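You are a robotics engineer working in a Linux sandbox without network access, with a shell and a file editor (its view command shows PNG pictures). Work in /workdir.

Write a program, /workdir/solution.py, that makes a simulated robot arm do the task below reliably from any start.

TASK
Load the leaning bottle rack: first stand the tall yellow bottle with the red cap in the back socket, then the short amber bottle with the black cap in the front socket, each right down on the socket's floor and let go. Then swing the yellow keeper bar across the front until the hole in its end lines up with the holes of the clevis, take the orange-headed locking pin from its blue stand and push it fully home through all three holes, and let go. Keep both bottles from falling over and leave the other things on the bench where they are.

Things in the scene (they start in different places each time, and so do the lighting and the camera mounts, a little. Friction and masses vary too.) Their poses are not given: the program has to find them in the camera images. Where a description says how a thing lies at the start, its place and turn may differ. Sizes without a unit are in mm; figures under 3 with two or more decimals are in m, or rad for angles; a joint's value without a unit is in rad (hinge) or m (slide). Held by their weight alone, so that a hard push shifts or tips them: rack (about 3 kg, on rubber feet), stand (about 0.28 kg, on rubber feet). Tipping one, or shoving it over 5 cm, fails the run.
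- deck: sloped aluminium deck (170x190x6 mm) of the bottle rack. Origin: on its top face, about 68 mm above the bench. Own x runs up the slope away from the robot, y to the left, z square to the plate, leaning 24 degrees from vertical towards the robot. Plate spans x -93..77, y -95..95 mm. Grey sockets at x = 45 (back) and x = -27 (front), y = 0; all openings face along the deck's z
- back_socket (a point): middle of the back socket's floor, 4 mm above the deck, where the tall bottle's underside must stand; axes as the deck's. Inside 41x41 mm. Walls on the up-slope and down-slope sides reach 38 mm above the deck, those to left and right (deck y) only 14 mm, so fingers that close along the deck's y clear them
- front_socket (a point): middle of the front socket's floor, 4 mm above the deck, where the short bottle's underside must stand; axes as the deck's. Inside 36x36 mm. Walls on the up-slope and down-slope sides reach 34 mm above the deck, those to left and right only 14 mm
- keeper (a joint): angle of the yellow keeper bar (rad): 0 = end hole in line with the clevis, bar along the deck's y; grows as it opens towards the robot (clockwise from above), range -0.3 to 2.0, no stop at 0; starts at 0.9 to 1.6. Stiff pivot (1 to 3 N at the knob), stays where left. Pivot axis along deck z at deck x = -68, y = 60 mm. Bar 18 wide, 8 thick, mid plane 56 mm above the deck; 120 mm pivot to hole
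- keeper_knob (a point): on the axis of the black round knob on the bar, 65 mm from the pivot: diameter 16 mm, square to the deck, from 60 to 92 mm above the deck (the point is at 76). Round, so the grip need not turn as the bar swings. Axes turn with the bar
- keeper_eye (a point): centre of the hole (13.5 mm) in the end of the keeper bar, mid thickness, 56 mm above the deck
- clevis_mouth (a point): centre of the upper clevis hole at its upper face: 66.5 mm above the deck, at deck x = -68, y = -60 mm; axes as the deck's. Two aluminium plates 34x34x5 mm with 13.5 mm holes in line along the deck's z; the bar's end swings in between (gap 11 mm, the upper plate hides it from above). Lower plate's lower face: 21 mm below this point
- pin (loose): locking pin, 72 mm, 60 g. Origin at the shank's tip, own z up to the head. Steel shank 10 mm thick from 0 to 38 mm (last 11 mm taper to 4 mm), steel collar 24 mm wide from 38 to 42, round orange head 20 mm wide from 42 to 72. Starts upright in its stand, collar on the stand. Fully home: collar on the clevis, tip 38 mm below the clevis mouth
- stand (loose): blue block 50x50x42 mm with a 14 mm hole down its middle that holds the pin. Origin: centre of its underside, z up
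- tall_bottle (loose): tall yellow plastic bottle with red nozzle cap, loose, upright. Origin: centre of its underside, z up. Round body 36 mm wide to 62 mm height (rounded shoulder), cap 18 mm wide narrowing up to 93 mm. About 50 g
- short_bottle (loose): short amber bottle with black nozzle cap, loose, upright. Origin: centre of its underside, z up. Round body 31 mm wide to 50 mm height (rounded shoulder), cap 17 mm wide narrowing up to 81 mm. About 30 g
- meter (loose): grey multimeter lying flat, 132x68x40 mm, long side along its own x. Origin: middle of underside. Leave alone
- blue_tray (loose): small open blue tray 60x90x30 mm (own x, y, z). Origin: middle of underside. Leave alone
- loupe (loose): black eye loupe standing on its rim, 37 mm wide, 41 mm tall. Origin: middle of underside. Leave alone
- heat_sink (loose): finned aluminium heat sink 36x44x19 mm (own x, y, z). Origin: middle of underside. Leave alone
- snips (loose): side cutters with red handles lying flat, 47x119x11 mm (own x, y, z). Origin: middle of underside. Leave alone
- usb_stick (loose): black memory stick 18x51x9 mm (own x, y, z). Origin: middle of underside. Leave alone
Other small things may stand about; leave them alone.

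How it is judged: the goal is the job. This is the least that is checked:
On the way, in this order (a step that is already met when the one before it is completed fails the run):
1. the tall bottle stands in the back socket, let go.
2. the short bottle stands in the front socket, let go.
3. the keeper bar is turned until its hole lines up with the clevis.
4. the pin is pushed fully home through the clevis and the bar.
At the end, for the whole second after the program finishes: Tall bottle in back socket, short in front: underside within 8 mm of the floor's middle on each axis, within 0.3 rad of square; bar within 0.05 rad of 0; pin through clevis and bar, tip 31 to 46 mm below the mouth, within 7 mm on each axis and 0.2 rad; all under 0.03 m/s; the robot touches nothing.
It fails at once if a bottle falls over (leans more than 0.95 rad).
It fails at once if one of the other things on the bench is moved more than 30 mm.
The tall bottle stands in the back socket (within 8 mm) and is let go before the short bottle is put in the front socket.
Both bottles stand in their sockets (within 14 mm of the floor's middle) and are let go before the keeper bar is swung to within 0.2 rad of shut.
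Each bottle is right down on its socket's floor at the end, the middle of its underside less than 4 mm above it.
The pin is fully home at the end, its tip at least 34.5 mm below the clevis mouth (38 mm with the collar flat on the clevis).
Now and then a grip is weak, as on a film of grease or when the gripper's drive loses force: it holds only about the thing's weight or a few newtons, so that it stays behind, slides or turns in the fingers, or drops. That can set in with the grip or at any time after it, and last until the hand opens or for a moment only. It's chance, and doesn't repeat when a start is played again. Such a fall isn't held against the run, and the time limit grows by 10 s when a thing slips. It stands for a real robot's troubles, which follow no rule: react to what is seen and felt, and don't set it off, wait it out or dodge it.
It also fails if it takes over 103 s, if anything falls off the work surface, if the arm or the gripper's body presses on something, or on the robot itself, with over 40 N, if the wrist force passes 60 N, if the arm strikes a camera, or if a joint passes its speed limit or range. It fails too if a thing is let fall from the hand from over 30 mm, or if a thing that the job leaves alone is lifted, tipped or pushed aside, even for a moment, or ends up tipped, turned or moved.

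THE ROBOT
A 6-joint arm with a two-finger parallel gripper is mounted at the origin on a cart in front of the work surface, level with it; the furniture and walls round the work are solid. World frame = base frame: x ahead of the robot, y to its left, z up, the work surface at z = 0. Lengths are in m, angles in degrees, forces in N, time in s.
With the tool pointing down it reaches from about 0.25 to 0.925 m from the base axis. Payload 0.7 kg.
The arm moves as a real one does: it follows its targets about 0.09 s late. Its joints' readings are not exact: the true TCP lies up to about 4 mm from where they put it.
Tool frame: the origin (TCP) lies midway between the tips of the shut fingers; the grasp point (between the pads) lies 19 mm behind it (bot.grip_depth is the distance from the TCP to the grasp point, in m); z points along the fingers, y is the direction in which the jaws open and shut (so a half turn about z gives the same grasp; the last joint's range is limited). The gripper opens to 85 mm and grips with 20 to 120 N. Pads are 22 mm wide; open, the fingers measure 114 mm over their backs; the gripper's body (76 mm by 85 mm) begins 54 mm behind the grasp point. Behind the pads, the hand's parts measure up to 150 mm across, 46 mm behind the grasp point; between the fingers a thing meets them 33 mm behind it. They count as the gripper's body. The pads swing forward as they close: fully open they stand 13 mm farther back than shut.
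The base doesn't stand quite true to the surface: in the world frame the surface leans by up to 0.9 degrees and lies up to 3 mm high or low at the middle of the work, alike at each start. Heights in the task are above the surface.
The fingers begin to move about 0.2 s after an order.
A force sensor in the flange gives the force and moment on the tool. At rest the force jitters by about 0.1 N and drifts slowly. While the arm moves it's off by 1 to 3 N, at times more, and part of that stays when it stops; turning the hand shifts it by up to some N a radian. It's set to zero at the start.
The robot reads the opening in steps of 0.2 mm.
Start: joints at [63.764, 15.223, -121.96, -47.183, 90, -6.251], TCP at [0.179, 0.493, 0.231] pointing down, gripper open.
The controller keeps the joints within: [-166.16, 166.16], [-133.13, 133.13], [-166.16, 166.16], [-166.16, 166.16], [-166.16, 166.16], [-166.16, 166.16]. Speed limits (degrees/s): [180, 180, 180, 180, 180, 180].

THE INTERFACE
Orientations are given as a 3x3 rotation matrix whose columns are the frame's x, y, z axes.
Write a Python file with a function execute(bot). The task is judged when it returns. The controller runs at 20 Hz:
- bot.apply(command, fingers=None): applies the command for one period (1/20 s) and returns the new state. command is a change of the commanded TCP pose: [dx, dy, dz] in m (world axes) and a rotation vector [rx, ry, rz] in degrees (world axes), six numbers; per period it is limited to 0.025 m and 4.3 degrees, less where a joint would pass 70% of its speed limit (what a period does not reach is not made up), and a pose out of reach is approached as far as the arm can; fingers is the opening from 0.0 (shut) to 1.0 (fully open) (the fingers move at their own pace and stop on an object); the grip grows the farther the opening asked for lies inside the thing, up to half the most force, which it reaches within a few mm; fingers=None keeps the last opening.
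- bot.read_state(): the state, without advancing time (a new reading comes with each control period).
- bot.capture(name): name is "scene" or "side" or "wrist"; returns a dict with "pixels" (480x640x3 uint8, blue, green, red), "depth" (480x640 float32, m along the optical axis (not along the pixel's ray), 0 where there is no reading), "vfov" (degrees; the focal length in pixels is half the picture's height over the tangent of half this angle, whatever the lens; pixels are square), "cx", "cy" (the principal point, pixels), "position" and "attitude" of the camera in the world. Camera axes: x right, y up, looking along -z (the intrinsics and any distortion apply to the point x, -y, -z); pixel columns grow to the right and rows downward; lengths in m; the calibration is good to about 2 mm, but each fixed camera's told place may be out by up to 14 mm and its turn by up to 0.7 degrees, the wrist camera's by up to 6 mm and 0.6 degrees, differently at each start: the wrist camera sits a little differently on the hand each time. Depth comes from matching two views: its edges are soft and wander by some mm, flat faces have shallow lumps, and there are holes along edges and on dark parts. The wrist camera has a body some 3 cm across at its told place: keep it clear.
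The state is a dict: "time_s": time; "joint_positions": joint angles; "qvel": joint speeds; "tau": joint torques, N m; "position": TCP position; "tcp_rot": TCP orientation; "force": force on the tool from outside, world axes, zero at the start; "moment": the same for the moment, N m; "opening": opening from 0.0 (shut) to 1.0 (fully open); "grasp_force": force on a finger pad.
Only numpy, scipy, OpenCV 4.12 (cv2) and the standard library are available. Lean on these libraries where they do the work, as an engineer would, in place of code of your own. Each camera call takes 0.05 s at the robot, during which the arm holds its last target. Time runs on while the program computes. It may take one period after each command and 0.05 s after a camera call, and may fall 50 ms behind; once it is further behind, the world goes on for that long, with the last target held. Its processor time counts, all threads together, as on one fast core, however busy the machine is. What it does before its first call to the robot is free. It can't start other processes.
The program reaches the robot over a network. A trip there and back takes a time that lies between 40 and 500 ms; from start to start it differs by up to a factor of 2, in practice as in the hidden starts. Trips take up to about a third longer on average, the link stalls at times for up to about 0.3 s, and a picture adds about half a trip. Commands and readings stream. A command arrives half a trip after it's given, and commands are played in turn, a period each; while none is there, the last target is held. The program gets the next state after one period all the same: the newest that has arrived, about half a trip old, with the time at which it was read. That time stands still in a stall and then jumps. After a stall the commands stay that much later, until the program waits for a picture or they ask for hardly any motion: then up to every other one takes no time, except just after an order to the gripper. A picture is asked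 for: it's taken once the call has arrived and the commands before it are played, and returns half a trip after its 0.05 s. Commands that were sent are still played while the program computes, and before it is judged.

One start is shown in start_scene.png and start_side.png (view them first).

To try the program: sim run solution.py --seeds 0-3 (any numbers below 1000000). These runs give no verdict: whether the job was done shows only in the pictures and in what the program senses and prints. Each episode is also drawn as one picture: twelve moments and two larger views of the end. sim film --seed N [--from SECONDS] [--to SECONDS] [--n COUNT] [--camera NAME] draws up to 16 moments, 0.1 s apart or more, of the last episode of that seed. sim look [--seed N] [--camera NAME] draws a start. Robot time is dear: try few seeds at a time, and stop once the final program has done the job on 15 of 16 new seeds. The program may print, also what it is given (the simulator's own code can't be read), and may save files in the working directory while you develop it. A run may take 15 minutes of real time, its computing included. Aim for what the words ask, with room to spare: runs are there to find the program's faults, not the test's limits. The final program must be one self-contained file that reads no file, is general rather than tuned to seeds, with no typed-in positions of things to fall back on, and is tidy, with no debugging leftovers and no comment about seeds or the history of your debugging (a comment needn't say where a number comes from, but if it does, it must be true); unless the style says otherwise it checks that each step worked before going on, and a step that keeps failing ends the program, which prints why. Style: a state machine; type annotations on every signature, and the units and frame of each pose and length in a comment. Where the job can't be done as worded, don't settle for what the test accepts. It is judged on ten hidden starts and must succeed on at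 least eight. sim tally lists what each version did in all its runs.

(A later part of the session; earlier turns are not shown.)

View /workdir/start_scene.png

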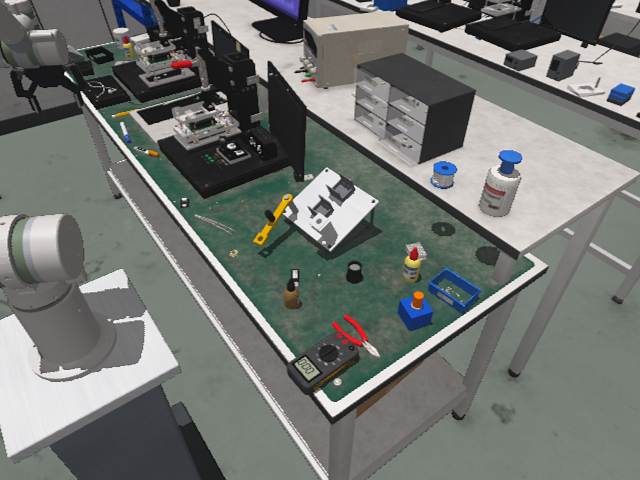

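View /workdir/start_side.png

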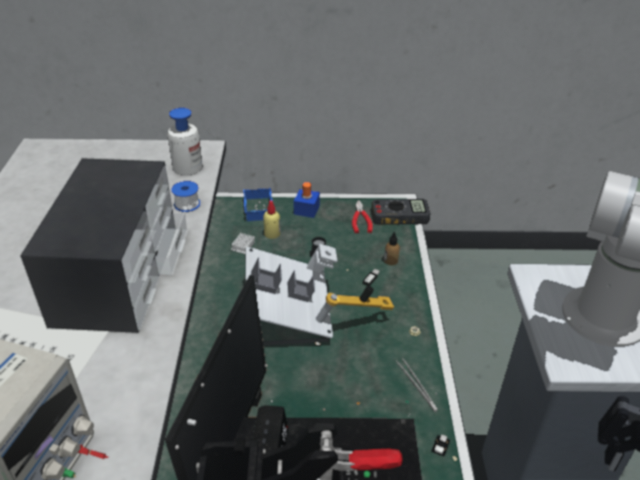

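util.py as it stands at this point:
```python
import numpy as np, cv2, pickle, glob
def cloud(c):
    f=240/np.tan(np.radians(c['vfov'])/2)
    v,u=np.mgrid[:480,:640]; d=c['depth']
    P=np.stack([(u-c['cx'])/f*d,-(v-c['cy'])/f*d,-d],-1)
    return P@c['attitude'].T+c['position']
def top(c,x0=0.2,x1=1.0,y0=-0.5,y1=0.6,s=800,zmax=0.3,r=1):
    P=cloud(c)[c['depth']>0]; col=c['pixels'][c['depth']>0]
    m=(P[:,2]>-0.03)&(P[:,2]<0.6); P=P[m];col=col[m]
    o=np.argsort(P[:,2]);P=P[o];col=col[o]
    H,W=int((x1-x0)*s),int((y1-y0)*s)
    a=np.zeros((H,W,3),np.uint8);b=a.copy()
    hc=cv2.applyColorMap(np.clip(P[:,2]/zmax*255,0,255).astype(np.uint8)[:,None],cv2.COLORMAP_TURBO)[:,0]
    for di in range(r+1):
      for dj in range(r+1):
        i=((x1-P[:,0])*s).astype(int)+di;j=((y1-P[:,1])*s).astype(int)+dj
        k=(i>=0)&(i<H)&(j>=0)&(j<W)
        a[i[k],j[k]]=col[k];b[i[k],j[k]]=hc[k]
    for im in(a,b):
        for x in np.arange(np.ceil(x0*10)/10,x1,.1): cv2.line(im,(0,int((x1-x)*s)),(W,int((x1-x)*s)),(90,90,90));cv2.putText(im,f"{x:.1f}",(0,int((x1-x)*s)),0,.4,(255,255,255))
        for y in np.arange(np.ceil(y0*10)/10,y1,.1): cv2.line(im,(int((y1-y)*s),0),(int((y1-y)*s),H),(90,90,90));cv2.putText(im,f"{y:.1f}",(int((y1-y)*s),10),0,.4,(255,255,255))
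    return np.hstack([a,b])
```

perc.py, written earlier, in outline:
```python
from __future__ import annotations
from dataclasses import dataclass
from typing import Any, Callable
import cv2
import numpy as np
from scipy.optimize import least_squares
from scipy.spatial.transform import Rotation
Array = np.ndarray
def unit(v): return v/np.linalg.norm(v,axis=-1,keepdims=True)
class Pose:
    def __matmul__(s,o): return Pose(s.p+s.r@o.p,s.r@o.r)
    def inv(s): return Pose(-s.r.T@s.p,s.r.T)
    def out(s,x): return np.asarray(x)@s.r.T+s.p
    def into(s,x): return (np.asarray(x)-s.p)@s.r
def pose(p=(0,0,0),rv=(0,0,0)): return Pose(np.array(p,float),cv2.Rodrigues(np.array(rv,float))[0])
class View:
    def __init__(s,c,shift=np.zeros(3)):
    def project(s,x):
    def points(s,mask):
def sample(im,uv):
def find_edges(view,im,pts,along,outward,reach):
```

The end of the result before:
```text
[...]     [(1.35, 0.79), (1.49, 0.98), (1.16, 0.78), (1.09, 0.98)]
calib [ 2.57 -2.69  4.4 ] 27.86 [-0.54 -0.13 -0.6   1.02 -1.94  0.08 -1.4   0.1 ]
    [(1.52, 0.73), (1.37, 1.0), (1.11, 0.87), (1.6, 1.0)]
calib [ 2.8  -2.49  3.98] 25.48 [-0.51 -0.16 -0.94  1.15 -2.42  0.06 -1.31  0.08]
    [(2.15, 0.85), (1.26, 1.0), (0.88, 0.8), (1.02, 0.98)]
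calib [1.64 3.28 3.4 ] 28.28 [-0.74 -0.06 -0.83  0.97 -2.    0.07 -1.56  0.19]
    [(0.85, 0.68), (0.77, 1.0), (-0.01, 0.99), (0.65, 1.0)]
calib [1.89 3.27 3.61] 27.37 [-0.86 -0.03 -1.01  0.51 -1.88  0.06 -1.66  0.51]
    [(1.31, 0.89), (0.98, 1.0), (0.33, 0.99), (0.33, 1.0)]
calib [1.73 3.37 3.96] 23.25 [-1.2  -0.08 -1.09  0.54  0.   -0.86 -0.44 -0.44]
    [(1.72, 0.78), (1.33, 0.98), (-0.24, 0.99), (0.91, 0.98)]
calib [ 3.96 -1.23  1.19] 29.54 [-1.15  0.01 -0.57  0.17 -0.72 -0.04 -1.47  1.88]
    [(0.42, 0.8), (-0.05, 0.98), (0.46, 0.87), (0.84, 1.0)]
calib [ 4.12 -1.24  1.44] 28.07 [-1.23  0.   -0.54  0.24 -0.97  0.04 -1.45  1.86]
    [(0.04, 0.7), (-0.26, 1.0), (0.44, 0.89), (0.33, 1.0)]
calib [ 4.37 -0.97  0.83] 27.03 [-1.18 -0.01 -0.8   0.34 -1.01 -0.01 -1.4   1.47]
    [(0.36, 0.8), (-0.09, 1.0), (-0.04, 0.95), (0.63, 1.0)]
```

```bash
cd /workdir; cat > t4.py <<'E'
from util import *; from perc import *
caps,log=pickle.load(open(sorted(glob.glob('data/p1*'))[2],'rb'))
d=np.array([4,-1.2,.9])*1e-3;o=np.zeros((500,1800,3),np.uint8)
for i,j in enumerate((6,7,8)):
    c=caps[j];v=View(c,c['s']['tcp_rot']@d);T=Pose(c['s']['position'],c['s']['tcp_rot']);v.cam=T.inv()@v.cam
    P=v.points((v.depth<.17));P=P[(abs(P[:,1])<.074)&(P[:,2]>-.11)&(P[:,2]<.01)]
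    o[((.01-P[:,2])*4000).astype(int),(i*600+300+P[:,1]*4000).astype(int)]=cv2.applyColorMap(np.clip((P[:,0]+.015)/.06*255,0,255).astype(np.uint8)[:,None],cv2.COLORMAP_TURBO)[:,0]
o[::40]=80;o[:,20::40]=80
cv2.imwrite('pics/t.png',o)
E
python3 t4.py; python3 -c "import scipy;print(scipy.__version__)"
```

View /workdir/pics/t.png

```text
1.16.1
```

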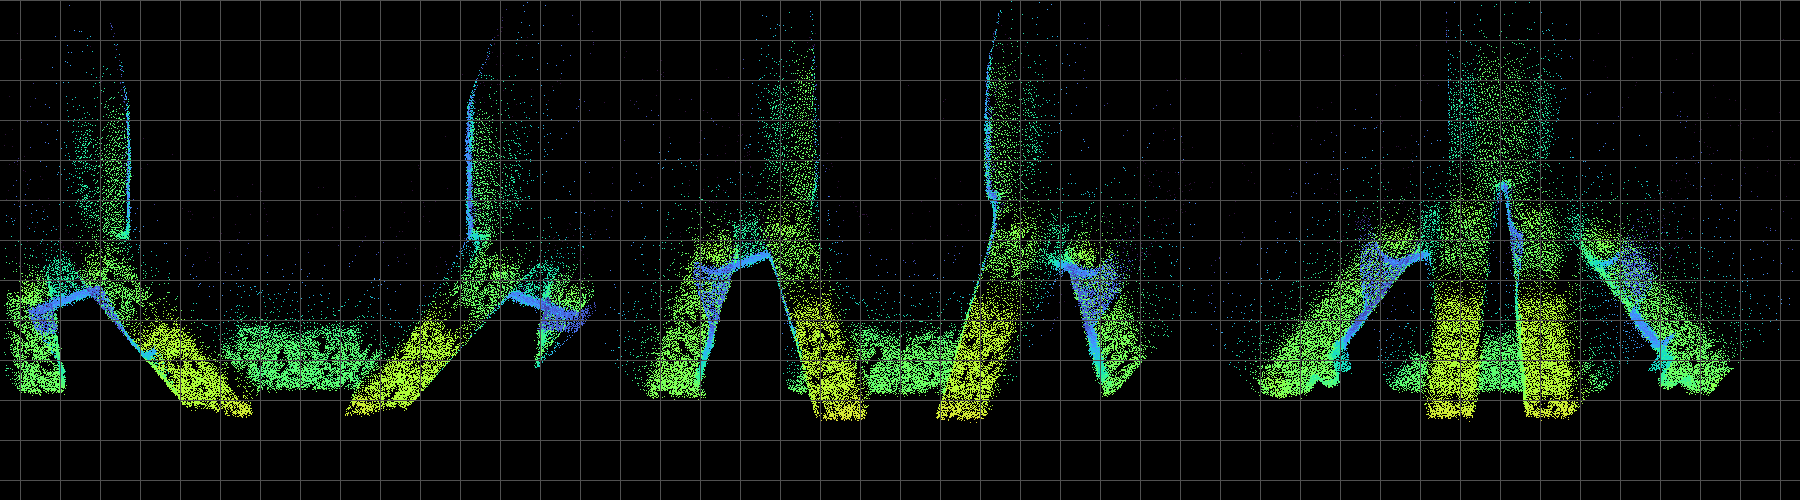

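```bash
cd /workdir; cat > solution.py <<'E'
"""Load the leaning bottle rack, swing its keeper shut and lock it with the pin.

Units: metres, radians, seconds and newtons unless a comment says otherwise.
Frames:
  world  the robot's base frame, z up
  tool   origin at the TCP, z along the fingers, y the jaws' travel, wrist camera on the +x side
  deck   origin on the rack's plate, x up the slope, y to the left, z square to the plate
  item   origin at a bottle's underside or the pin's tip, z along its axis to the cap or head
  camera x right, y down, z along the line of sight
"""
from __future__ import annotations

from collections import Counter, deque
from dataclasses import dataclass
from enum import Enum, auto
from typing import Any, Callable, Sequence

import cv2
import numpy as np
from scipy.ndimage import uniform_filter1d
from scipy.optimize import least_squares
from scipy.spatial.transform import Rotation

Array = np.ndarray
Vector = Sequence[float] | Array
X, Y, Z = np.eye(3)

# Arm. Link lengths (m) are fitted to the robot's own joint and TCP readings.
PERIOD = 0.05  # s
SHOULDER_HEIGHT, UPPER_ARM, FOREARM = 0.2548, 0.4607, 0.3438
SIDE_OFFSET, WRIST_LINK, TOOL_LENGTH = 0.0572, 0.1672, 0.2158
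JOINT_RANGE = np.radians([163, 130, 163, 163, 163, 163])  # rad, just inside the controller's
JOINT_RATE = np.radians(105)  # rad/s
TURN_RATE = np.radians(70)  # rad/s, of the tool
TRAVEL, APPROACH, CREEP = 0.28, 0.10, 0.010  # m/s, of the TCP

# Gripper (m, tool frame).
FULL_OPENING = 0.085
PAD_HALF_WIDTH, PAD_LENGTH, PAD_RUBBER = 0.011, 0.0375, 0.0013
OPEN_SETBACK = 0.0135  # of the fingertips behind the TCP when fully open
SQUEEZE = 0.005  # how far inside a thing's width the jaws are ordered

# Rack (m, deck frame).
DECK_LEAN = np.radians(24)
DECK_X, DECK_HALF_Y, DECK_THICKNESS = (-0.093, 0.077), 0.095, 0.006
PIVOT = np.array([-0.068, 0.060, 0.0])
BAR_HEIGHT, BAR_WIDTH = 0.056, 0.018
KNOB_ARM, KNOB_WIDTH, KNOB_GRIP_HEIGHT = 0.065, 0.016, 0.071
KEEPER_TOLERANCE = 0.015  # rad

CARRY_HEIGHT = 0.125  # m, world z at which a carried thing's low end clears all loose things
MAX_TRIES = 4


class StepFailed(Exception):
    """A step cannot be done; the message says why."""


# ---------------------------------------------------------------- geometry


@dataclass(frozen=True)
class Pose:
    """A frame within a parent frame: origin p (m) and axes r (columns)."""

    p: Array
    r: Array

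    def __matmul__(self, other: Pose) -> Pose:
        return Pose(self.p + self.r @ other.p, self.r @ other.r)

    def inv(self) -> Pose:
        return Pose(-self.r.T @ self.p, self.r.T)

    def out(self, points: Vector) -> Array:
        """Points (m) from this frame to the parent frame."""
        return np.asarray(points) @ self.r.T + self.p

    def into(self, points: Vector) -> Array:
        """Points (m) from the parent frame to this frame."""
        return (np.asarray(points) - self.p) @ self.r

    def shifted(self, by: Vector) -> Pose:
        """The same frame moved by a vector (m, parent frame)."""
        return Pose(self.p + by, self.r)

    @property
    def z(self) -> Array:
        return self.r[:, 2]


def pose(p: Vector = (0, 0, 0), rotvec: Vector = (0, 0, 0)) -> Pose:
    """A pose from its origin (m) and rotation vector (rad), both in the parent frame."""
    return Pose(np.array(p, float), cv2.Rodrigues(np.array(rotvec, float))[0])


def unit(v: Array) -> Array:
    return v / np.linalg.norm(v, axis=-1, keepdims=True)


def frame(origin: Vector, z_axis: Array, x_hint: Array) -> Pose:
    """The frame at origin (m) with this z axis and its x axis nearest x_hint, all in one frame."""
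    z = unit(z_axis)
    y = unit(np.cross(z, x_hint))
    return Pose(np.array(origin, float), np.column_stack([np.cross(y, z), y, z]))


def angle_between(a: Array, b: Array) -> float:
    """Angle (rad) between two unit vectors."""
    return float(np.arccos(np.clip(a @ b, -1, 1)))


def thin(points: Array, count: int) -> Array:
    """At most count evenly picked rows."""
    return points[:: len(points) // count + 1]


FACING_DOWN = pose(rotvec=np.pi * X)  # turns a frame into a tool frame pointing along its -z


def joint_angles(tcp: Pose) -> Array:
    """Elbow-up joint angles (rad) for a TCP pose (world frame); NaN if it is out of reach."""
    wrist = tcp.p - TOOL_LENGTH * tcp.z
    with np.errstate(invalid="ignore"):
        q1 = np.arctan2(wrist[1], wrist[0]) - np.arcsin(SIDE_OFFSET / np.hypot(*wrist[:2]))
        plane = pose(rotvec=q1 * Z)
        wrist, along = plane.into(wrist), plane.into(tcp.z)
        swing, pitch = np.arcsin(along[1]), np.arctan2(-along[2], along[0])
        reach = wrist[0] - WRIST_LINK * np.sin(pitch)
        rise = wrist[2] - WRIST_LINK * np.cos(pitch) - SHOULDER_HEIGHT
        bend = np.arccos((reach**2 + rise**2 - UPPER_ARM**2 - FOREARM**2) / (2 * UPPER_ARM * FOREARM))
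    q2 = np.arctan2(reach, rise) - np.arctan2(FOREARM * np.sin(bend), UPPER_ARM + FOREARM * np.cos(bend))
    side = (plane @ pose(rotvec=pitch * Y) @ pose(rotvec=swing * Z)).into(tcp.r[:, 0])
    return np.array([q1, q2, -bend, pitch - q2 - bend, swing + np.pi / 2, np.arctan2(-side[1], side[2])])


def reachable(tcp: Pose) -> bool:
    """Whether the arm can take a TCP pose (world frame)."""
    return bool(np.all(np.abs(joint_angles(tcp)) < JOINT_RANGE))


def hand_clearance(tcp: Pose, opening: float, obstacles: Array) -> float:
    """Gap (m) between the hand at a TCP pose and obstacle points (m), both in the world frame."""
    boxes = np.array([  # centre and half size (m, tool frame)
        [[0, 0, -0.022], [0.012, opening / 2 + 0.015, 0.022]],  # fingers
        [[0, 0, -0.070], [0.020, 0.060 + 0.18 * opening, 0.028]],  # linkage
        [[0, 0, -0.160], [0.043, 0.043, 0.087]],  # body
        [[0.078, -0.012, -0.143], [0.022, 0.022, 0.022]],  # camera
    ])
    if len(obstacles) < 4:
        return np.inf
    outside = np.abs(tcp.into(obstacles)[:, None] - boxes[:, 0]) - boxes[:, 1]
    gaps = np.linalg.norm(np.maximum(outside, 0), axis=2) + np.minimum(outside.max(axis=2), 0)
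    return float(np.partition(gaps.min(axis=1), 3)[3])  # a few stray depth readings do not count


# ---------------------------------------------------------------- the things to be placed


@dataclass(frozen=True)
class Item:
    """A round thing and its place in the rack."""

    name: str
    profile: tuple[tuple[float, float], ...]  # outline as (radius, height) in mm, item frame
    colour: tuple[tuple[int, int, int], tuple[int, int, int]]  # OpenCV HSV range of the gripped part
    width: float  # m, of the gripped part
    grip_height: float  # m, item z of the TCP when gripped
    rest_height: float  # m, of the item's origin above the bench at the start
    seat: tuple[float, float, float]  # m, deck frame: the item's origin when home
    entry: float  # m, deck z of the rim that the item has to pass

    @property
    def length(self) -> float:
        return self.profile[-1][1] / 1000

    def distance(self, points: Array) -> Array:
        """Signed distance (m, positive outside) of points (m, item frame) from the surface."""
        outline = np.array(self.profile) / 1000
        start, step = outline[:-1], np.diff(outline, axis=0)
        flat = np.column_stack([np.hypot(points[:, 0], points[:, 1]), points[:, 2]])
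        offset = flat[:, None] - start
        share = np.clip((offset * step).sum(2) / (step**2).sum(1), 0, 1)
        gaps = np.linalg.norm(offset - share[..., None] * step, axis=2)
        inside = flat[:, 0] < np.interp(flat[:, 1], outline[1:-1, 1], outline[1:-1, 0], left=0, right=0)
        return np.where(inside, -1, 1) * gaps.min(axis=1)


TALL = Item(
    "tall bottle",
    ((0, 0), (18, 0), (18, 50), (15, 56), (12.5, 59), (9, 62), (9, 72), (5, 85), (2.5, 93), (0, 93)),
    ((22, 70, 60), (36, 200, 255)), 0.036, 0.033, 0.0, (0.045, 0.0, 0.004), 0.038)
SHORT = Item(
    "short bottle",
    ((0, 0), (15.5, 0), (15.5, 38), (14.5, 42), (12.5, 45), (8.5, 49), (8.5, 61), (2, 81), (0, 81)),
    ((9, 100, 35), (22, 215, 230)), 0.031, 0.023, 0.0, (-0.027, 0.0, 0.004), 0.034)
PIN = Item(
    "pin",
    ((0, 0), (2, 0), (5, 11), (5, 38), (12, 38), (12, 42), (10, 42), (10, 72), (0, 72)),
    ((6, 190, 90), (22, 255, 255)), 0.020, 0.048, 0.004, (-0.068, -0.060, 0.0285), 0.0665)
KEEPER_COLOUR = ((18, 190, 70), (33, 255, 255))  # OpenCV HSV range


# ---------------------------------------------------------------- pictures


class View:
    """A colour and depth picture with the camera's pose (world frame)."""

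    def __init__(self, shot: dict[str, Any], camera: Pose) -> None:
        self.pixels, self.depth, self.camera = shot["pixels"], shot["depth"], camera
        self.focal = self.depth.shape[0] / 2 / np.tan(np.radians(shot["vfov"]) / 2)  # pixels
        self.centre = np.array([shot["cx"], shot["cy"]])  # pixels
        self.hsv = cv2.cvtColor(self.pixels, cv2.COLOR_BGR2HSV)
        spread = cv2.morphologyEx(self.depth, cv2.MORPH_GRADIENT, np.ones((3, 3), np.uint8))
        self.solid = (self.depth > 0) & (spread < 14 * self.depth / self.focal)  # not a smeared edge

    def project(self, points: Array) -> Array:
        """Pixel (column, row) of points (m, world frame)."""
        local = self.camera.into(points)
        return local[..., :2] / local[..., 2:] * self.focal + self.centre

    def rays(self, rows: Array, columns: Array) -> Array:
        """Lines of sight (world frame) through pixels, scaled to unit depth."""
        flat = (np.stack([columns, rows], axis=-1) - self.centre) / self.focal
        return np.concatenate([flat, np.ones_like(flat[..., :1])], axis=-1) @ self.camera.r.T

    def points(self, mask: Array | bool = True, stride: int = 1) -> Array:
        """The points (m, world frame) seen in the masked pixels."""
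        rows, columns = (stride * i for i in np.nonzero((mask & self.solid)[::stride, ::stride]))
        return self.camera.p + self.rays(rows, columns) * self.depth[rows, columns, None]

    def coloured(self, hsv_range: tuple[tuple[int, int, int], tuple[int, int, int]]) -> Array:
        return cv2.inRange(self.hsv, *hsv_range) > 0

    def edge_normals(self, points: Array, along: Array, outward: Array) -> Array:
        """Outward unit normals in the picture of edges through points (m, world frame)."""
        here = self.project(points)
        normals = unit(self.project(points + 1e-3 * along) - here)[:, ::-1] * [1, -1]
        return normals * np.sign((normals * (self.project(points + 1e-3 * outward) - here)).sum(1))[:, None]


def sample(image: Array, at: Array, mode: int = cv2.INTER_LINEAR) -> Array:
    """Image values at a 2-D grid of (column, row) positions."""
    return cv2.remap(image, at.astype(np.float32), None, mode, borderMode=cv2.BORDER_REPLICATE)


def find_edges(image: Array, pixels: Array, normals: Array, reach: float) -> tuple[Array, Array]:
    """Place and contrast of the steepest fall in the image along each normal, within reach (pixels)."""
    steps = np.arange(-reach - 1, reach + 1.1, 0.5)
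    values = sample(image, pixels[:, None] + steps[:, None] * normals[:, None])
    fall = values[:, :-4] - values[:, 4:]
    best, row = np.clip(fall.argmax(1), 1, fall.shape[1] - 2), np.arange(len(pixels))
    before, peak, after = fall[row, best - 1], fall[row, best], fall[row, best + 1]
    fraction = np.clip(0.5 * (before - after) / np.minimum(before - 2 * peak + after, -1e-6), -1, 1)
    return pixels + (steps[best + 2] + 0.5 * fraction)[:, None] * normals, peak


def calibrate_mount(view: View) -> Pose:
    """The wrist camera's true pose (tool frame), from a view (tool frame) of the fully open pads."""
    edges, faces = [], []  # m, tool frame
    for side in (-1, 1):
        y = side * FULL_OPENING / 2
        for share in np.linspace(0.15, 0.7, 10):
            z = -OPEN_SETBACK - share * PAD_LENGTH
            edges += [[(PAD_HALF_WIDTH * (2 * share - 0.85), y, -OPEN_SETBACK), X, Z],
                      [(-PAD_HALF_WIDTH, y, z), Z, -X],
                      [(PAD_HALF_WIDTH, y + side * PAD_RUBBER, z), Z, X],
                      [(PAD_HALF_WIDTH, y + side * 0.004 * share, -OPEN_SETBACK), Y, Z]]
            faces += [(x, y, z - 0.004) for x in (-0.004, 0, 0.004)]
            faces += [(PAD_HALF_WIDTH, y + side * 0.0035, z - 0.004)]
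    points, along, outward = np.array(edges, float).transpose(1, 0, 2)
    faces = np.array(faces)
    darkness = -view.pixels[..., 1].astype(np.float32)
    normals = view.edge_normals(points, along, outward)

    shifts = np.mgrid[-8:9, -8:9, -8:9].reshape(3, -1).T / 1000
    tried = view.project(points - shifts[:, None])
    contrast = sample(darkness, tried - 1.5 * normals) - sample(darkness, tried + 1.5 * normals)
    x = np.append(shifts[np.clip(contrast, -30, 30).mean(1).argmax()], 0)
    told = view.camera

    def mount(x: Array) -> Pose:
        return told.shifted(x[:3]) @ pose(rotvec=x[3] * Z)

    def misfit(x: Array) -> Array:
        view.camera = mount(x)
        edge_error = ((view.project(points) - found) * normals).sum(1)[strength > 10]
        depth_error = (view.camera.into(faces)[:, 2] - depths)[depths > 0]
        return np.concatenate([edge_error, depth_error / 0.001, [x[3] / 0.01]])

    for _ in range(3):
        view.camera = mount(x)
        found, strength = find_edges(darkness, view.project(points), normals, 2.5)
        depths = sample(view.depth, view.project(faces)[None], cv2.INTER_NEAREST)[0]
        fit = least_squares(misfit, x, loss="soft_l1", f_scale=0.5, x_scale=1e-3)
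        x = fit.x
    if np.median(np.abs(fit.fun)) > 1.5:
        raise StepFailed("the finger pads are not recognised in the wrist picture")
    return mount(x)


def detect_deck(view: View) -> Pose | None:
    """Rough pose (world frame) of the rack's deck: the largest pale patch with the deck's lean."""
    stride = 2
    rows, columns = np.mgrid[0:view.depth.shape[0]:stride, 0:view.depth.shape[1]:stride]
    cloud = view.camera.p + view.rays(rows, columns) * view.depth[rows, columns, None]
    hsv = view.hsv[rows, columns]
    pale = view.solid[rows, columns] & (hsv[..., 1] < 50) & (hsv[..., 2] > 60)
    pale &= (cloud[..., 2] > 0.015) & (cloud[..., 2] < 0.125) & (np.hypot(cloud[..., 0], cloud[..., 1]) < 0.85)
    weight = cv2.blur(pale.astype(float), (5, 5))
    smooth = cv2.blur(cloud * pale[..., None], (5, 5)) / np.maximum(weight, 1e-6)[..., None]
    normals = np.cross(np.gradient(smooth, axis=0), np.gradient(smooth, axis=1))
    normals /= np.linalg.norm(normals, axis=2, keepdims=True) + 1e-12
    leaning = pale & (normals @ pose(rotvec=-DECK_LEAN * Y).z > np.cos(np.radians(20)))
    count, labels, stats, _ = cv2.connectedComponentsWithStats(
        cv2.morphologyEx(leaning.astype(np.uint8), cv2.MORPH_CLOSE, np.ones((3, 3), np.uint8)))
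    if count < 2:
        return None
    patch = leaning & (labels == 1 + stats[1:, cv2.CC_STAT_AREA].argmax())
    centre, normal = cloud[patch].mean(0), unit(np.median(normals[patch], axis=0))
    nearby = cloud[pale & (np.linalg.norm(cloud - centre, axis=2) < 0.16)]
    for band in (0.012, 0.008, 0.005, 0.004):
        plate = nearby[np.abs((nearby - centre) @ normal) < band]
        if len(plate) < 100:
            return None
        centre = plate.mean(0)
        normal = np.linalg.eigh(np.cov(plate.T))[1][:, 0]
        normal *= np.sign(normal[2])
    if abs(angle_between(normal, Z) - DECK_LEAN) > np.radians(8):
        return None
    deck = frame(centre, normal, Z)
    middle = np.percentile(deck.into(plate)[:, :2], [3, 97], axis=0).mean(0)
    return deck @ pose([middle[0] - np.mean(DECK_X), middle[1], 0])


def refine_deck(view: View, guess: Pose, reaches: Sequence[float]) -> Pose | None:
    """Pose (world frame) of the deck from its outline and depth, searched within reaches (pixels)."""
    xs = np.linspace(DECK_X[0] + 0.004, DECK_X[1] - 0.004, 45)
    ys = np.linspace(0.004 - DECK_HALF_Y, DECK_HALF_Y - 0.004, 55)
    edges = [[(x, side * DECK_HALF_Y, 0), X, side * Y] for side in (-1, 1) for x in xs]
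    edges += [[(x, y, 0), Y, np.sign(x) * X] for x in DECK_X for y in ys]
    outline, along, outward = np.array(edges, float).transpose(1, 0, 2)  # deck frame
    flank_seen = ((guess.into(view.camera.p) - outline) * outward).sum(1) > 0
    outline[flank_seen, 2] = -DECK_THICKNESS
    brightness = view.pixels[..., 2].astype(np.float32)
    cloud = view.points(view.hsv[..., 1] < 60, stride=4)
    deck = guess

    def misfit(x: Array) -> Array:
        trial = deck @ pose(x[:3], x[3:])
        edge_error = ((view.project(trial.out(outline[used])) - found[used]) * normals[used]).sum(1)
        drift = guess.inv() @ trial
        return np.concatenate([edge_error / 0.7, trial.into(plate)[:, 2] / 0.001, drift.p / 0.003,
                               [(drift.r[1, 0]) / 0.02]])

    for reach in reaches:
        points = deck.out(outline)
        pixels = view.project(points)
        normals = view.edge_normals(points, along @ deck.r.T, outward @ deck.r.T)
        found, strength = find_edges(brightness, pixels, normals, reach)
        inner = sample(view.depth, (found - 5 * normals)[None], cv2.INTER_NEAREST)[0]
        outer = sample(view.depth, (found + 5 * normals)[None], cv2.INTER_NEAREST)[0]
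        depth = view.camera.into(points)[:, 2]
        used = (strength > 20) & (np.abs(inner - depth) < 0.012) & (outer > depth + 0.005)
        used &= np.all((pixels > 8) & (pixels < np.array(view.depth.shape[::-1]) - 8), axis=1)
        local = deck.into(cloud)
        plate = thin(cloud[(np.abs(local[:, 0] - np.mean(DECK_X)) < 0.075) & (np.abs(local[:, 2]) < 0.005)
                           & (np.abs(np.abs(local[:, 1]) - 0.058) < 0.028)], 300)
        if used.sum() < 30 or len(plate) < 50:
            return None
        fit = least_squares(misfit, np.zeros(6), loss="cauchy", x_scale=[1e-3] * 3 + [1e-2] * 3, ftol=1e-4)
        deck = deck @ pose(fit.x[:3], fit.x[3:])
    return deck if np.median(np.abs(fit.fun[:used.sum()])) < 1.5 else None


def keeper_angle(view: View, deck: Pose) -> float | None:
    """Opening angle (rad) of the keeper bar on a deck (world frame), from the bar's outline."""
    eye = deck.into(view.camera.p)
    rays = view.rays(*np.nonzero(view.coloured(KEEPER_COLOUR))) @ deck.r
    hits = eye + rays * ((BAR_HEIGHT - eye[2]) / rays[:, 2:]) - PIVOT
    radius, angle = np.hypot(hits[:, 0], hits[:, 1]), np.arctan2(-hits[:, 0], -hits[:, 1])
    on_bar = (radius > 0.025) & (radius < 0.105) & (angle > -0.5) & (angle < 2.3)
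    if on_bar.sum() < 150:
        return None
    on_bar &= np.abs(angle - np.median(angle[on_bar])) * radius < BAR_WIDTH
    middles, weights = [], []
    for ring in np.arange(0.028, 0.100, 0.003):
        cut = angle[on_bar & (np.abs(radius - ring) < 0.0015)]
        if len(cut) > 10 and BAR_WIDTH - 0.002 < np.ptp(cut) * ring < BAR_WIDTH + 0.007:
            middles.append((cut.min() + cut.max()) / 2)
            weights.append(ring**2)
    return float(np.average(middles, weights=weights)) if len(middles) >= 4 else None


def fit_item(item: Item, points: Array, guess: Pose, slack: Vector) -> tuple[Pose, float]:
    """Fit an item to points (m, guess's parent frame); also gives the share of points that fit.

    slack is the doubt about the guess in its own axes: x, y, z (m), then turns about x, y (rad).
    """
    middle = pose([0, 0, item.grip_height + 0.010])
    local = guess.into(thin(points, 300))

    def moved(x: Array) -> Pose:
        x = x * slack
        return middle @ pose(x[:3], [x[3], x[4], 0]) @ middle.inv()

    def misfit(x: Array) -> Array:
        return np.concatenate([item.distance(moved(x).into(local)) / 0.001, x])

    fit = least_squares(misfit, np.zeros(5), loss="soft_l1", ftol=1e-3, max_nfev=20)
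    return guess @ moved(fit.x), float(np.mean(np.abs(fit.fun[:-5]) < 2))


def track_item(view: View, item: Item, guess: Pose, slack: Vector, reach: float) -> Pose | None:
    """Pose (world frame) of an item within reach (m) of a guess (world frame); slack as in fit_item."""
    points = thin(view.points(view.coloured(item.colour)), 4000)
    points = points[np.abs(item.distance(guess.into(points))) < reach]
    if len(points) < 60:
        return None
    found, share = fit_item(item, points, guess, slack)
    if share < 0.6:
        return None
    cloud = view.points(stride=2)
    cloud = cloud[np.linalg.norm(cloud - found.out([0, 0, item.length / 2]), axis=1) < item.length / 2 + 0.005]
    local = found.into(cloud)
    cloud = cloud[(np.abs(item.distance(local)) < 0.003) & (local[:, 2] > 0.006)
                  & (np.abs(local[:, 1]) < item.width / 2 - 0.003)]
    return fit_item(item, cloud, found, slack)[0] if len(cloud) > 60 else found


def spot_item(view: View, item: Item) -> Array | None:
    """Middle (m, world frame) of the largest patch within reach with an item's colour and size."""
    mask = cv2.morphologyEx(view.coloured(item.colour).astype(np.uint8), cv2.MORPH_CLOSE, np.ones((5, 5), np.uint8))
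    count, labels, stats, _ = cv2.connectedComponentsWithStats(mask)
    for label in 1 + np.argsort(-stats[1:, cv2.CC_STAT_AREA])[:25]:
        points = view.points(labels == label)
        if len(points) < 15:
            continue
        middle = np.median(points, axis=0)
        size = np.percentile(np.linalg.norm(points - middle, axis=1), 80)
        low, high = (0.040, 0.095) if item is PIN else (0.008, 0.055)
        if 0.3 < np.hypot(*middle[:2]) < 0.8 and low < middle[2] < high and 0.005 < size < 0.035:
            return middle
    return None


# ---------------------------------------------------------------- the arm


class Arm:
    """Moves, grips, feels and takes pictures. All poses are TCP poses in the world frame."""

    def __init__(self, bot: Any) -> None:
        self.bot = bot
        self.state = bot.read_state()
        self.target = self.tcp
        self.forces: deque[Array] = deque([self.state["force"]], maxlen=4)
        self.mount = pose()  # the wrist camera in the tool frame

    @property
    def tcp(self) -> Pose:
        return Pose(np.array(self.state["position"]), np.array(self.state["tcp_rot"]))

    @property
    def opening(self) -> float:
        """Gap between the pads (m)."""
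        return self.state["opening"] * FULL_OPENING

    def step(self, to: Pose, opening: float | None = None) -> None:
        """Command a pose, and perhaps an opening (m), for one period."""
        turn = Rotation.from_matrix(to.r @ self.target.r.T).as_rotvec(degrees=True)
        fingers = None if opening is None else opening / FULL_OPENING
        self.state = self.bot.apply(np.concatenate([to.p - self.target.p, turn]), fingers)
        self.forces.append(self.state["force"])
        self.target = to

    def hold(self, seconds: float) -> None:
        for _ in range(round(seconds / PERIOD)):
            self.step(self.target)

    def plan(self, waypoints: Sequence[Pose], speed: float) -> list[Pose]:
        """One pose per period along a smoothed path, within speed (m/s) and the joints' limits."""
        knots, times = [self.target], [0.0]
        for goal in waypoints:
            start = knots[-1]
            turn = Rotation.from_matrix(start.r.T @ goal.r).as_rotvec()
            span = max(np.linalg.norm(goal.p - start.p) / speed, np.linalg.norm(turn) / TURN_RATE, 1e-3)
            parts = int(span / 0.15) + 1
            for share in np.arange(1, parts + 1) / parts:
                knot = (start @ pose(rotvec=share * turn)).shifted(share * (goal.p - start.p))
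                if not reachable(knot):
                    raise StepFailed(f"the arm cannot reach {knot.p.round(3)}")
                joint_span = np.abs(joint_angles(knot) - joint_angles(knots[-1])).max() / JOINT_RATE
                times.append(times[-1] + max(span / parts, joint_span))
                knots.append(knot)
        table = np.array([np.append(knot.p, knot.r) for knot in knots])
        clock = np.arange(-3, times[-1] / PERIOD + 5) * PERIOD
        path = np.column_stack([np.interp(clock, times, column) for column in table.T])
        for width in (7, 3):
            path = uniform_filter1d(path, width, axis=0, mode="nearest")
        axes = Rotation.from_matrix(path[:, 3:].reshape(-1, 3, 3)).as_matrix()
        return [Pose(p, r) for p, r in zip(path[:, :3], axes)]

    def move(self, *waypoints: Pose, speed: float = TRAVEL, opening: float | None = None) -> None:
        """Move through the waypoints at speed (m/s), perhaps ordering an opening (m) first."""
        for to in self.plan(waypoints, speed):
            self.step(to, opening)
            opening = None

    def feel(self, goal: Pose, speed: Callable[[float], float], limit: float) -> bool:
        """Move straight to goal at speed(distance left), in m/s and m; stop at a force of limit (N).

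        Returns whether the force stopped the move.
        """
        rest = np.mean(self.forces, axis=0)
        direction, left, lag = unit(goal.p - self.target.p), np.linalg.norm(goal.p - self.target.p), 5
        while lag:
            lag -= left == 0
            left = max(left - speed(left) * PERIOD, 0)
            self.step(goal.shifted(-left * direction))
            if min(np.linalg.norm(self.forces[i] - rest) for i in (-1, -2)) > limit:
                self.step(self.target.shifted(min((self.tcp.p - self.target.p) @ direction, 0) * direction))
                return True
        return False

    def set_jaws(self, opening: float) -> None:
        """Order an opening (m) and wait until the fingers have come to rest."""
        self.step(self.target, opening)
        self.hold(0.35)
        recent: deque[float] = deque(maxlen=4)
        stamp = self.state["time_s"]
        for _ in range(40):
            self.step(self.target)
            if self.state["time_s"] > stamp:
                stamp = self.state["time_s"]
                recent.append(self.opening)
            arrived = abs(self.opening - opening) < 0.001 or self.state["grasp_force"] > 1
            if len(recent) == 4 and np.ptp(recent) < 0.0005 and arrived:
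                return

    def shoot(self, name: str) -> View:
        """A picture in the world frame, with the camera where it is told to be."""
        shot = self.bot.capture(name)
        self.state = self.bot.read_state()
        return View(shot, Pose(np.array(shot["position"]), np.array(shot["attitude"]) * [1, -1, -1]))

    def calibrate(self) -> None:
        """Find where the wrist camera really sits; the arm must be at rest with the jaws fully open."""
        view = self.shoot("wrist")
        view.camera = self.tcp.inv() @ view.camera
        told = view.camera
        self.mount = told.inv() @ calibrate_mount(view)

    def look(self) -> View:
        """A wrist picture in the world frame once the arm has settled."""
        self.hold(0.2)
        view = self.shoot("wrist")
        view.camera = view.camera @ self.mount
        return view

    def rebase(self) -> None:
        """Count further moves from the measured pose; the arm must be at rest and touch nothing."""
        self.target = self.tcp


# ---------------------------------------------------------------- the job


class State(Enum):
    LOCATE_RACK = auto()
    FIND = auto()
    GRASP = auto()
    CARRY = auto()
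    INSERT = auto()
    CHECK_SEAT = auto()
    SWING_KEEPER = auto()
    DONE = auto()


class Job:
    """The state machine: each state's method does one step, checks it and names the next state."""

    def __init__(self, bot: Any) -> None:
        self.arm = Arm(bot)
        self.todo = [TALL, SHORT, PIN]
        self.failures: Counter[tuple[str, State]] = Counter()
        self.state = State.LOCATE_RACK
        self.deck = pose()  # world frame
        self.spots: dict[str, Array | None] = {}  # m, world frame: roughly where each item is
        self.grasp = pose()  # world frame: the TCP for gripping the current item
        self.place = pose()  # world frame: the current item while it is not held
        self.held = pose()  # tool frame: the current item while it is held

    @property
    def item(self) -> Item:
        return self.todo[0]

    def run(self) -> None:
        steps = {State.LOCATE_RACK: self.locate_rack, State.FIND: self.find, State.GRASP: self.pick_up,
                 State.CARRY: self.carry, State.INSERT: self.insert, State.CHECK_SEAT: self.check_seat,
                 State.SWING_KEEPER: self.swing_keeper}
        while self.state is not State.DONE:
            self.state = steps[self.state]()

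    def say(self, text: str) -> None:
        print(f"{self.arm.state['time_s']:5.1f} s  {text}")

    def retry(self, why: str, then: State) -> State:
        """Count a failure of the current step and go on with another state, or give up."""
        key = (self.item.name, self.state)
        self.failures[key] += 1
        if self.failures[key] >= MAX_TRIES:
            raise StepFailed(f"{why} ({MAX_TRIES} failures in this step)")
        self.say(why)
        return then

    def over_deck(self, at: Vector, turn: float = 0.0) -> Pose:
        """TCP pose (world frame) at a point (m, deck frame), square to the deck, turned (rad) about its z."""
        return self.deck @ pose(at, turn * Z) @ FACING_DOWN

    def look_at_rack(self) -> View:
        """Take a wrist picture and bring the deck's pose up to date with it."""
        view = self.arm.look()
        self.deck = refine_deck(view, self.deck, (8, 3)) or self.deck
        return view

    def travel(self, *waypoints: Pose, opening: float | None = None) -> None:
        """Rise clear of everything, then move through the waypoints (world frame)."""
        here = self.arm.target
        rise = max(waypoints[0].p[2] - here.p[2], 0)
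        self.arm.move(here.shifted(rise * Z), *waypoints, opening=opening)

    def is_gripping(self, width: float) -> bool:
        """Whether the pads are stopped by something of this width (m)."""
        return abs(self.arm.opening - width) < 0.003

    def see_held(self, view: View) -> Pose | None:
        """The current item's pose (tool frame) between the fingers."""
        tcp = self.arm.tcp
        found = track_item(view, self.item, tcp @ self.held, (0.005, 0.001, 0.01, 0.005, 0.2), 0.025)
        return None if found is None else tcp.inv() @ found

    def holding_at(self, height: float) -> Pose:
        """TCP pose (world frame) that puts the held item on its seat's axis at a height (m, deck z)."""
        return self.deck @ pose([*self.item.seat[:2], height]) @ self.held.inv()

    def locate_rack(self) -> State:
        self.arm.calibrate()
        scene = self.arm.shoot("scene")
        rough = detect_deck(scene) or detect_deck(self.arm.shoot("side"))
        if rough is None:
            raise StepFailed("the rack is not seen by the fixed cameras")
        self.spots = {item.name: spot_item(scene, item) for item in self.todo}
        self.deck = rough
        self.arm.move(self.over_deck([-0.02, 0, 0.17]))
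        view = self.arm.look()
        rough = detect_deck(view)
        deck = rough and refine_deck(view, rough, (14, 6, 3))
        if deck is None:
            raise StepFailed("the rack's deck is not recognised in the wrist picture")
        self.deck = deck
        return State.FIND

    def find(self) -> State:
        item, spot = self.item, self.spots.pop(self.item.name, None)
        if spot is None:
            spot = spot_item(self.arm.shoot("scene"), item)
        if spot is None:
            return self.retry(f"the {item.name} is not seen", State.FIND)
        self.travel(pose([spot[0] - 0.03, spot[1], 0.20]) @ FACING_DOWN, opening=FULL_OPENING)
        view = self.arm.look()
        cloud = view.points(stride=3)
        near = cloud[np.linalg.norm(cloud[:, :2] - spot[:2], axis=1) < 0.15]
        bench = np.median(near[np.abs(near[:, 2]) < 0.012, 2])
        guess = pose([*spot[:2], bench + item.rest_height])
        place = track_item(view, item, guess, (0.02, 0.02, 0.002, 0.01, 0.01), 0.03)
        if place is None:
            return self.retry(f"the {item.name} is not where it seemed to be", State.FIND)
        obstacles = near[(near[:, 2] > bench + 0.008) & (item.distance(place.into(near)) > 0.010)]
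        options = [pose(place.out(item.grip_height * Z), yaw * Z) @ FACING_DOWN
                   for yaw in np.radians(sorted(range(-90, 91, 10), key=abs))]
        self.grasp = max(filter(reachable, options),
                         key=lambda tcp: min(hand_clearance(tcp, item.width + 0.024, obstacles), 0.020))
        self.place = place
        return State.GRASP

    def pick_up(self) -> State:
        arm, item = self.arm, self.item
        above = self.grasp @ pose([0, 0, item.grip_height - item.length - 0.015])
        arm.move(above, opening=item.width + 0.024)
        place = track_item(arm.look(), item, self.place, (0.005, 0.005, 0.002, 0.01, 0.01), 0.012)
        if place is None:
            return self.retry(f"lost sight of the {item.name}", State.FIND)
        arm.rebase()
        self.grasp = self.grasp.shifted(place.out(item.grip_height * Z) - self.place.out(item.grip_height * Z))
        arm.move(self.grasp @ pose([0, 0, -0.055]), self.grasp, speed=APPROACH)
        arm.set_jaws(item.width - SQUEEZE)
        expected = self.grasp.inv() @ place
        self.held = frame(expected.p, expected.z, X)
        arm.move(self.grasp.shifted(0.015 * place.z), speed=APPROACH)
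        held = self.see_held(arm.look())
        if not self.is_gripping(item.width) or held is None or np.linalg.norm(held.p - self.held.p) > 0.006:
            arm.feel(self.grasp, lambda left: 0.02, 5)
            arm.set_jaws(item.width + 0.024)
            arm.move(above)
            self.spots[item.name] = place.p
            return self.retry(f"the {item.name} did not come up with the hand", State.FIND)
        self.held = held
        return State.CARRY

    def carry(self) -> State:
        arm, item = self.arm, self.item
        lifted = arm.target.shifted((CARRY_HEIGHT + 0.02 - (arm.target @ self.held).p[2]) * Z)
        arm.move(lifted, self.holding_at(0.125), self.holding_at(item.entry + 0.015))
        return State.INSERT

    def insert(self) -> State:
        arm, item = self.arm, self.item
        held = self.see_held(self.look_at_rack())
        if held is None or not self.is_gripping(item.width):
            return self.retry(f"the {item.name} has slipped out of the hand", State.FIND)
        self.held = held
        arm.rebase()
        arm.move(self.holding_at(item.entry + 0.004), speed=APPROACH)
        arm.hold(0.2)
        beyond = 0.003
        rim = item.entry - item.seat[2] + beyond

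        def speed(left: float) -> float:
            return CREEP if left < beyond + 0.005 else 2 * CREEP if left > rim - 0.005 else 3 * CREEP

        arm.feel(self.holding_at(item.seat[2] - beyond), speed, 6)
        gap = self.deck.into((arm.target @ self.held).p)[2] - item.seat[2]
        if gap > 0.004:
            arm.move(self.holding_at(item.entry + 0.015), speed=APPROACH)
            return self.retry(f"the {item.name} stuck {gap * 1000:.0f} mm short of home", State.INSERT)
        arm.set_jaws(item.width + 0.014)
        return State.CHECK_SEAT

    def check_seat(self) -> State:
        arm, item = self.arm, self.item
        arm.move(arm.target.shifted(0.075 * self.deck.z), speed=2 * APPROACH)
        view = self.look_at_rack()
        home = self.deck @ pose(item.seat)
        place = track_item(view, item, home, (0.003, 0.003, 0.01, 0.05, 0.05), 0.02)
        if place is None:
            return self.retry(f"the {item.name} is not in its place", State.FIND)
        off = home.into(place.p)
        self.say(f"the {item.name} is {np.round(off * 1000, 1)} mm from home")
        self.todo.pop(0)
        if not self.todo:
            return State.DONE
        return State.SWING_KEEPER if self.item is PIN else State.FIND

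    def at_knob(self, angle: float, turn: float, lift: float = 0.0) -> Pose:
        """TCP pose (world frame) lift (m) above the knob at a keeper angle, the hand turned by turn (rad)."""
        knob = PIVOT - KNOB_ARM * np.array([np.sin(angle), np.cos(angle), 0])
        return self.over_deck(knob + (KNOB_GRIP_HEIGHT + lift) * Z, -turn)

    def swing_keeper(self) -> State:
        arm = self.arm
        arm.move(self.over_deck([-0.075, 0.01, 0.135]), opening=FULL_OPENING)
        angle = keeper_angle(self.look_at_rack(), self.deck)
        if angle is None:
            return self.retry("the keeper bar is not seen", State.SWING_KEEPER)
        self.say(f"the keeper is at {angle:.3f} rad")
        if abs(angle) < KEEPER_TOLERANCE:
            return State.FIND
        arm.move(self.at_knob(angle, angle, 0.04), opening=KNOB_WIDTH + 0.02)
        angle = keeper_angle(self.look_at_rack(), self.deck) or angle
        arm.rebase()
        arm.move(self.at_knob(angle, angle, 0.03), self.at_knob(angle, angle), speed=APPROACH)
        arm.set_jaws(KNOB_WIDTH - 0.002)
        arm.move(*(self.at_knob(a, a) for a in np.linspace(angle, 0, 16)[1:]), speed=0.05)
        arm.set_jaws(KNOB_WIDTH + 0.014)
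        arm.move(self.at_knob(0, 0, 0.04), speed=2 * APPROACH)
        return State.SWING_KEEPER


def execute(bot: Any) -> None:
    job = Job(bot)
    try:
        job.run()
    except StepFailed as error:
        job.say(f"stopped in {job.state.name}: {error}")
    else:
        job.say("done")
E
cat > t5.py <<'E'
from util import *; import solution as S, time
from solution import *
np.set_printoptions(precision=2,suppress=True)
def V(c): return View(c,Pose(c['position'],c['attitude']*[1,-1,-1]))
for f in sorted(glob.glob('data/p1*')):
    caps,log=pickle.load(open(f,'rb'))
    s=caps[5]['s'];print('ik',np.degrees(joint_angles(Pose(s['position'],s['tcp_rot'])))-s['joint_positions'])
    for j in (3,2):
        t=time.time();v=V(caps[j]);s=caps[j]['s'];v.camera=Pose(s['position'],s['tcp_rot']).inv()@v.camera;told=v.camera;m=calibrate_mount(v);M=told.inv()@m
        print('cal',(m.p-told.p)*1e3,np.degrees(M.r[1,0]),time.time()-t)
    for j in (0,1,4):
        t=time.time();v=V(caps[j]);
        if j==4:v.camera=v.camera@M
        d=detect_deck(v);print('deck',d and d.p*1e3,d and np.degrees(np.arctan2(d.r[1,0],d.r[0,0])),time.time()-t)
    for j in (4,5):
        v=V(caps[j]);v.camera=v.camera@M
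        t=time.time();d=refine_deck(v,d,(14,6,3));print('ref',d.p*1e3,Rotation.from_matrix(d.r).as_euler('ZYX',degrees=True),keeper_angle(v,d),time.time()-t)
    for it in (TALL,SHORT,PIN):
        t=time.time();sp=spot_item(V(caps[0]),it);print(it.name,sp*1e3,time.time()-t)
        for j in (6,7,8,9):
            v=V(caps[j]);v.camera=v.camera@M;t=time.time()
            p=track_item(v,it,pose([*sp[:2],it.rest_height]),(.02,.02,.005,.01,.01),.03);print('    ',p and p.p*1e3,round(time.time()-t,3))
E
OMP_NUM_THREADS=1 python3 t5.py
```

```text
ik [-0.01  0.01  0.   -0.    0.   -0.01]
cal [ 3.49 -1.6   3.35] 1.1316256997014773 0.0569303035736084
cal [ 3.46 -1.59  2.88] 1.197123506146048 0.02749156951904297
deck None None 0.014047861099243164
deck [632.03   6.71  49.87] -9.38100294722778 0.012215852737426758
deck [641.79  -0.68  66.99] -10.58561107929751 0.014282941818237305
ref [640.76  -0.98  66.1 ] [-11.63 -23.18   0.38] 1.4725864022802901 0.01602029800415039
ref [641.32  -1.28  66.85] [-11.59 -23.34   0.45] 1.4805547630804379 0.010733604431152344
tall bottle [ 584.82 -249.97   48.49] 0.0027997493743896484
     [ 592.03 -232.82   -0.53] 0.018
     [ 592.03 -232.63   -0.28] 0.021
     None 0.01
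     [ 593.48 -232.55    0.35] 0.021
short bottle [ 583.22 -337.9    38.74] 0.0028510093688964844
     [ 595.39 -325.51   -2.28] 0.021
     [ 596.34 -325.82   -1.25] 0.018
     [ 596.99 -325.69    0.19] 0.026
     [ 598.16 -325.99    0.2 ] 0.021
pin [ 424.19 -208.82   72.93] 0.0037479400634765625
     [ 430.88 -194.05    4.  ] 0.014
     [ 430.65 -194.41    4.57] 0.02
     [ 429.13 -195.21    4.36] 0.024
     [ 431.18 -195.96    4.37] 0.021
ik [-0.01  0.01  0.   -0.    0.   -0.01]
cal [2.37 4.46 2.01] 1.2994742163080597 0.02991771697998047
cal [2.13 4.11 2.89] 0.8630255846259428 0.021638154983520508
deck [603.32  27.17  71.76] -8.18538885840058 0.012670278549194336
deck [594.76  33.06  68.58] -8.59059342749249 0.012474775314331055
deck [602.4   33.83  69.02] -6.465535300408022 0.014111518859863281
ref [600.05  33.    67.49] [ -6.56 -23.56   0.12] 1.3060142684523635 0.014086246490478516
ref [600.27  32.93  67.69] [ -6.65 -23.51  -0.08] 1.2975291564339873 0.01183319091796875
tall bottle [ 579.37 -295.09   38.39] 0.002679586410522461
     [ 586.28 -285.89   -0.14] 0.019
     [ 585.79 -284.5     0.38] 0.023
     [ 585.39 -284.96    0.17] 0.023
     [ 586.21 -284.22    0.51] 0.025
short bottle [ 619.6  -224.5    35.42] 0.0029621124267578125
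     [ 623.15 -214.73   -1.68] 0.02
     [ 624.3  -214.44   -0.37] 0.021
     [ 624.13 -213.76   -0.61] 0.018
     [ 625.18 -213.77   -0.64] 0.023
pin [463.35  85.77  72.68] 0.0025835037231445312
     None 0.001
     None 0.001
     None 0.001
     None 0.001
ik [-0.01  0.01  0.   -0.    0.   -0.01]
cal [ 4.09 -1.48  2.85] -0.13552392845573522 0.03468203544616699
cal [ 4.22 -1.15  1.49] 0.18728531059701764 0.020487308502197266
deck [622.17  48.76  71.08] -5.8127205629174 0.012419700622558594
deck [640.81  58.1   57.7 ] -10.249693061261743 0.011839628219604492
deck [630.86  43.41  68.84] -7.4786785151710955 0.013967752456665039
ref [628.76  42.98  67.42] [ -6.84 -23.58  -0.29] 0.9112955615167331 0.012159347534179688
ref [629.8   43.34  68.05] [ -6.62 -23.62  -0.42] 0.9192549503860141 0.011403083801269531
tall bottle [462.47  67.02  43.05] 0.0040776729583740234
     None 0.001
     None 0.002
     None 0.001
     None 0.002
short bottle [ 555.81 -293.08   26.3 ] 0.0024259090423583984
     [ 568.48 -294.71   -0.5 ] 0.019
     [ 568.55 -296.21    0.34] 0.02
     [ 567.58 -294.88   -0.19] 0.023
     [ 568.32 -293.61    0.44] 0.022
pin [ 620.51 -220.78   58.48] 0.0032911300659179688
     [ 628.48 -226.06    2.88] 0.019
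     [ 627.91 -226.8     3.21] 0.021
     [ 627.71 -224.83    2.61] 0.023
     [ 627.52 -225.46    2.59] 0.018
```

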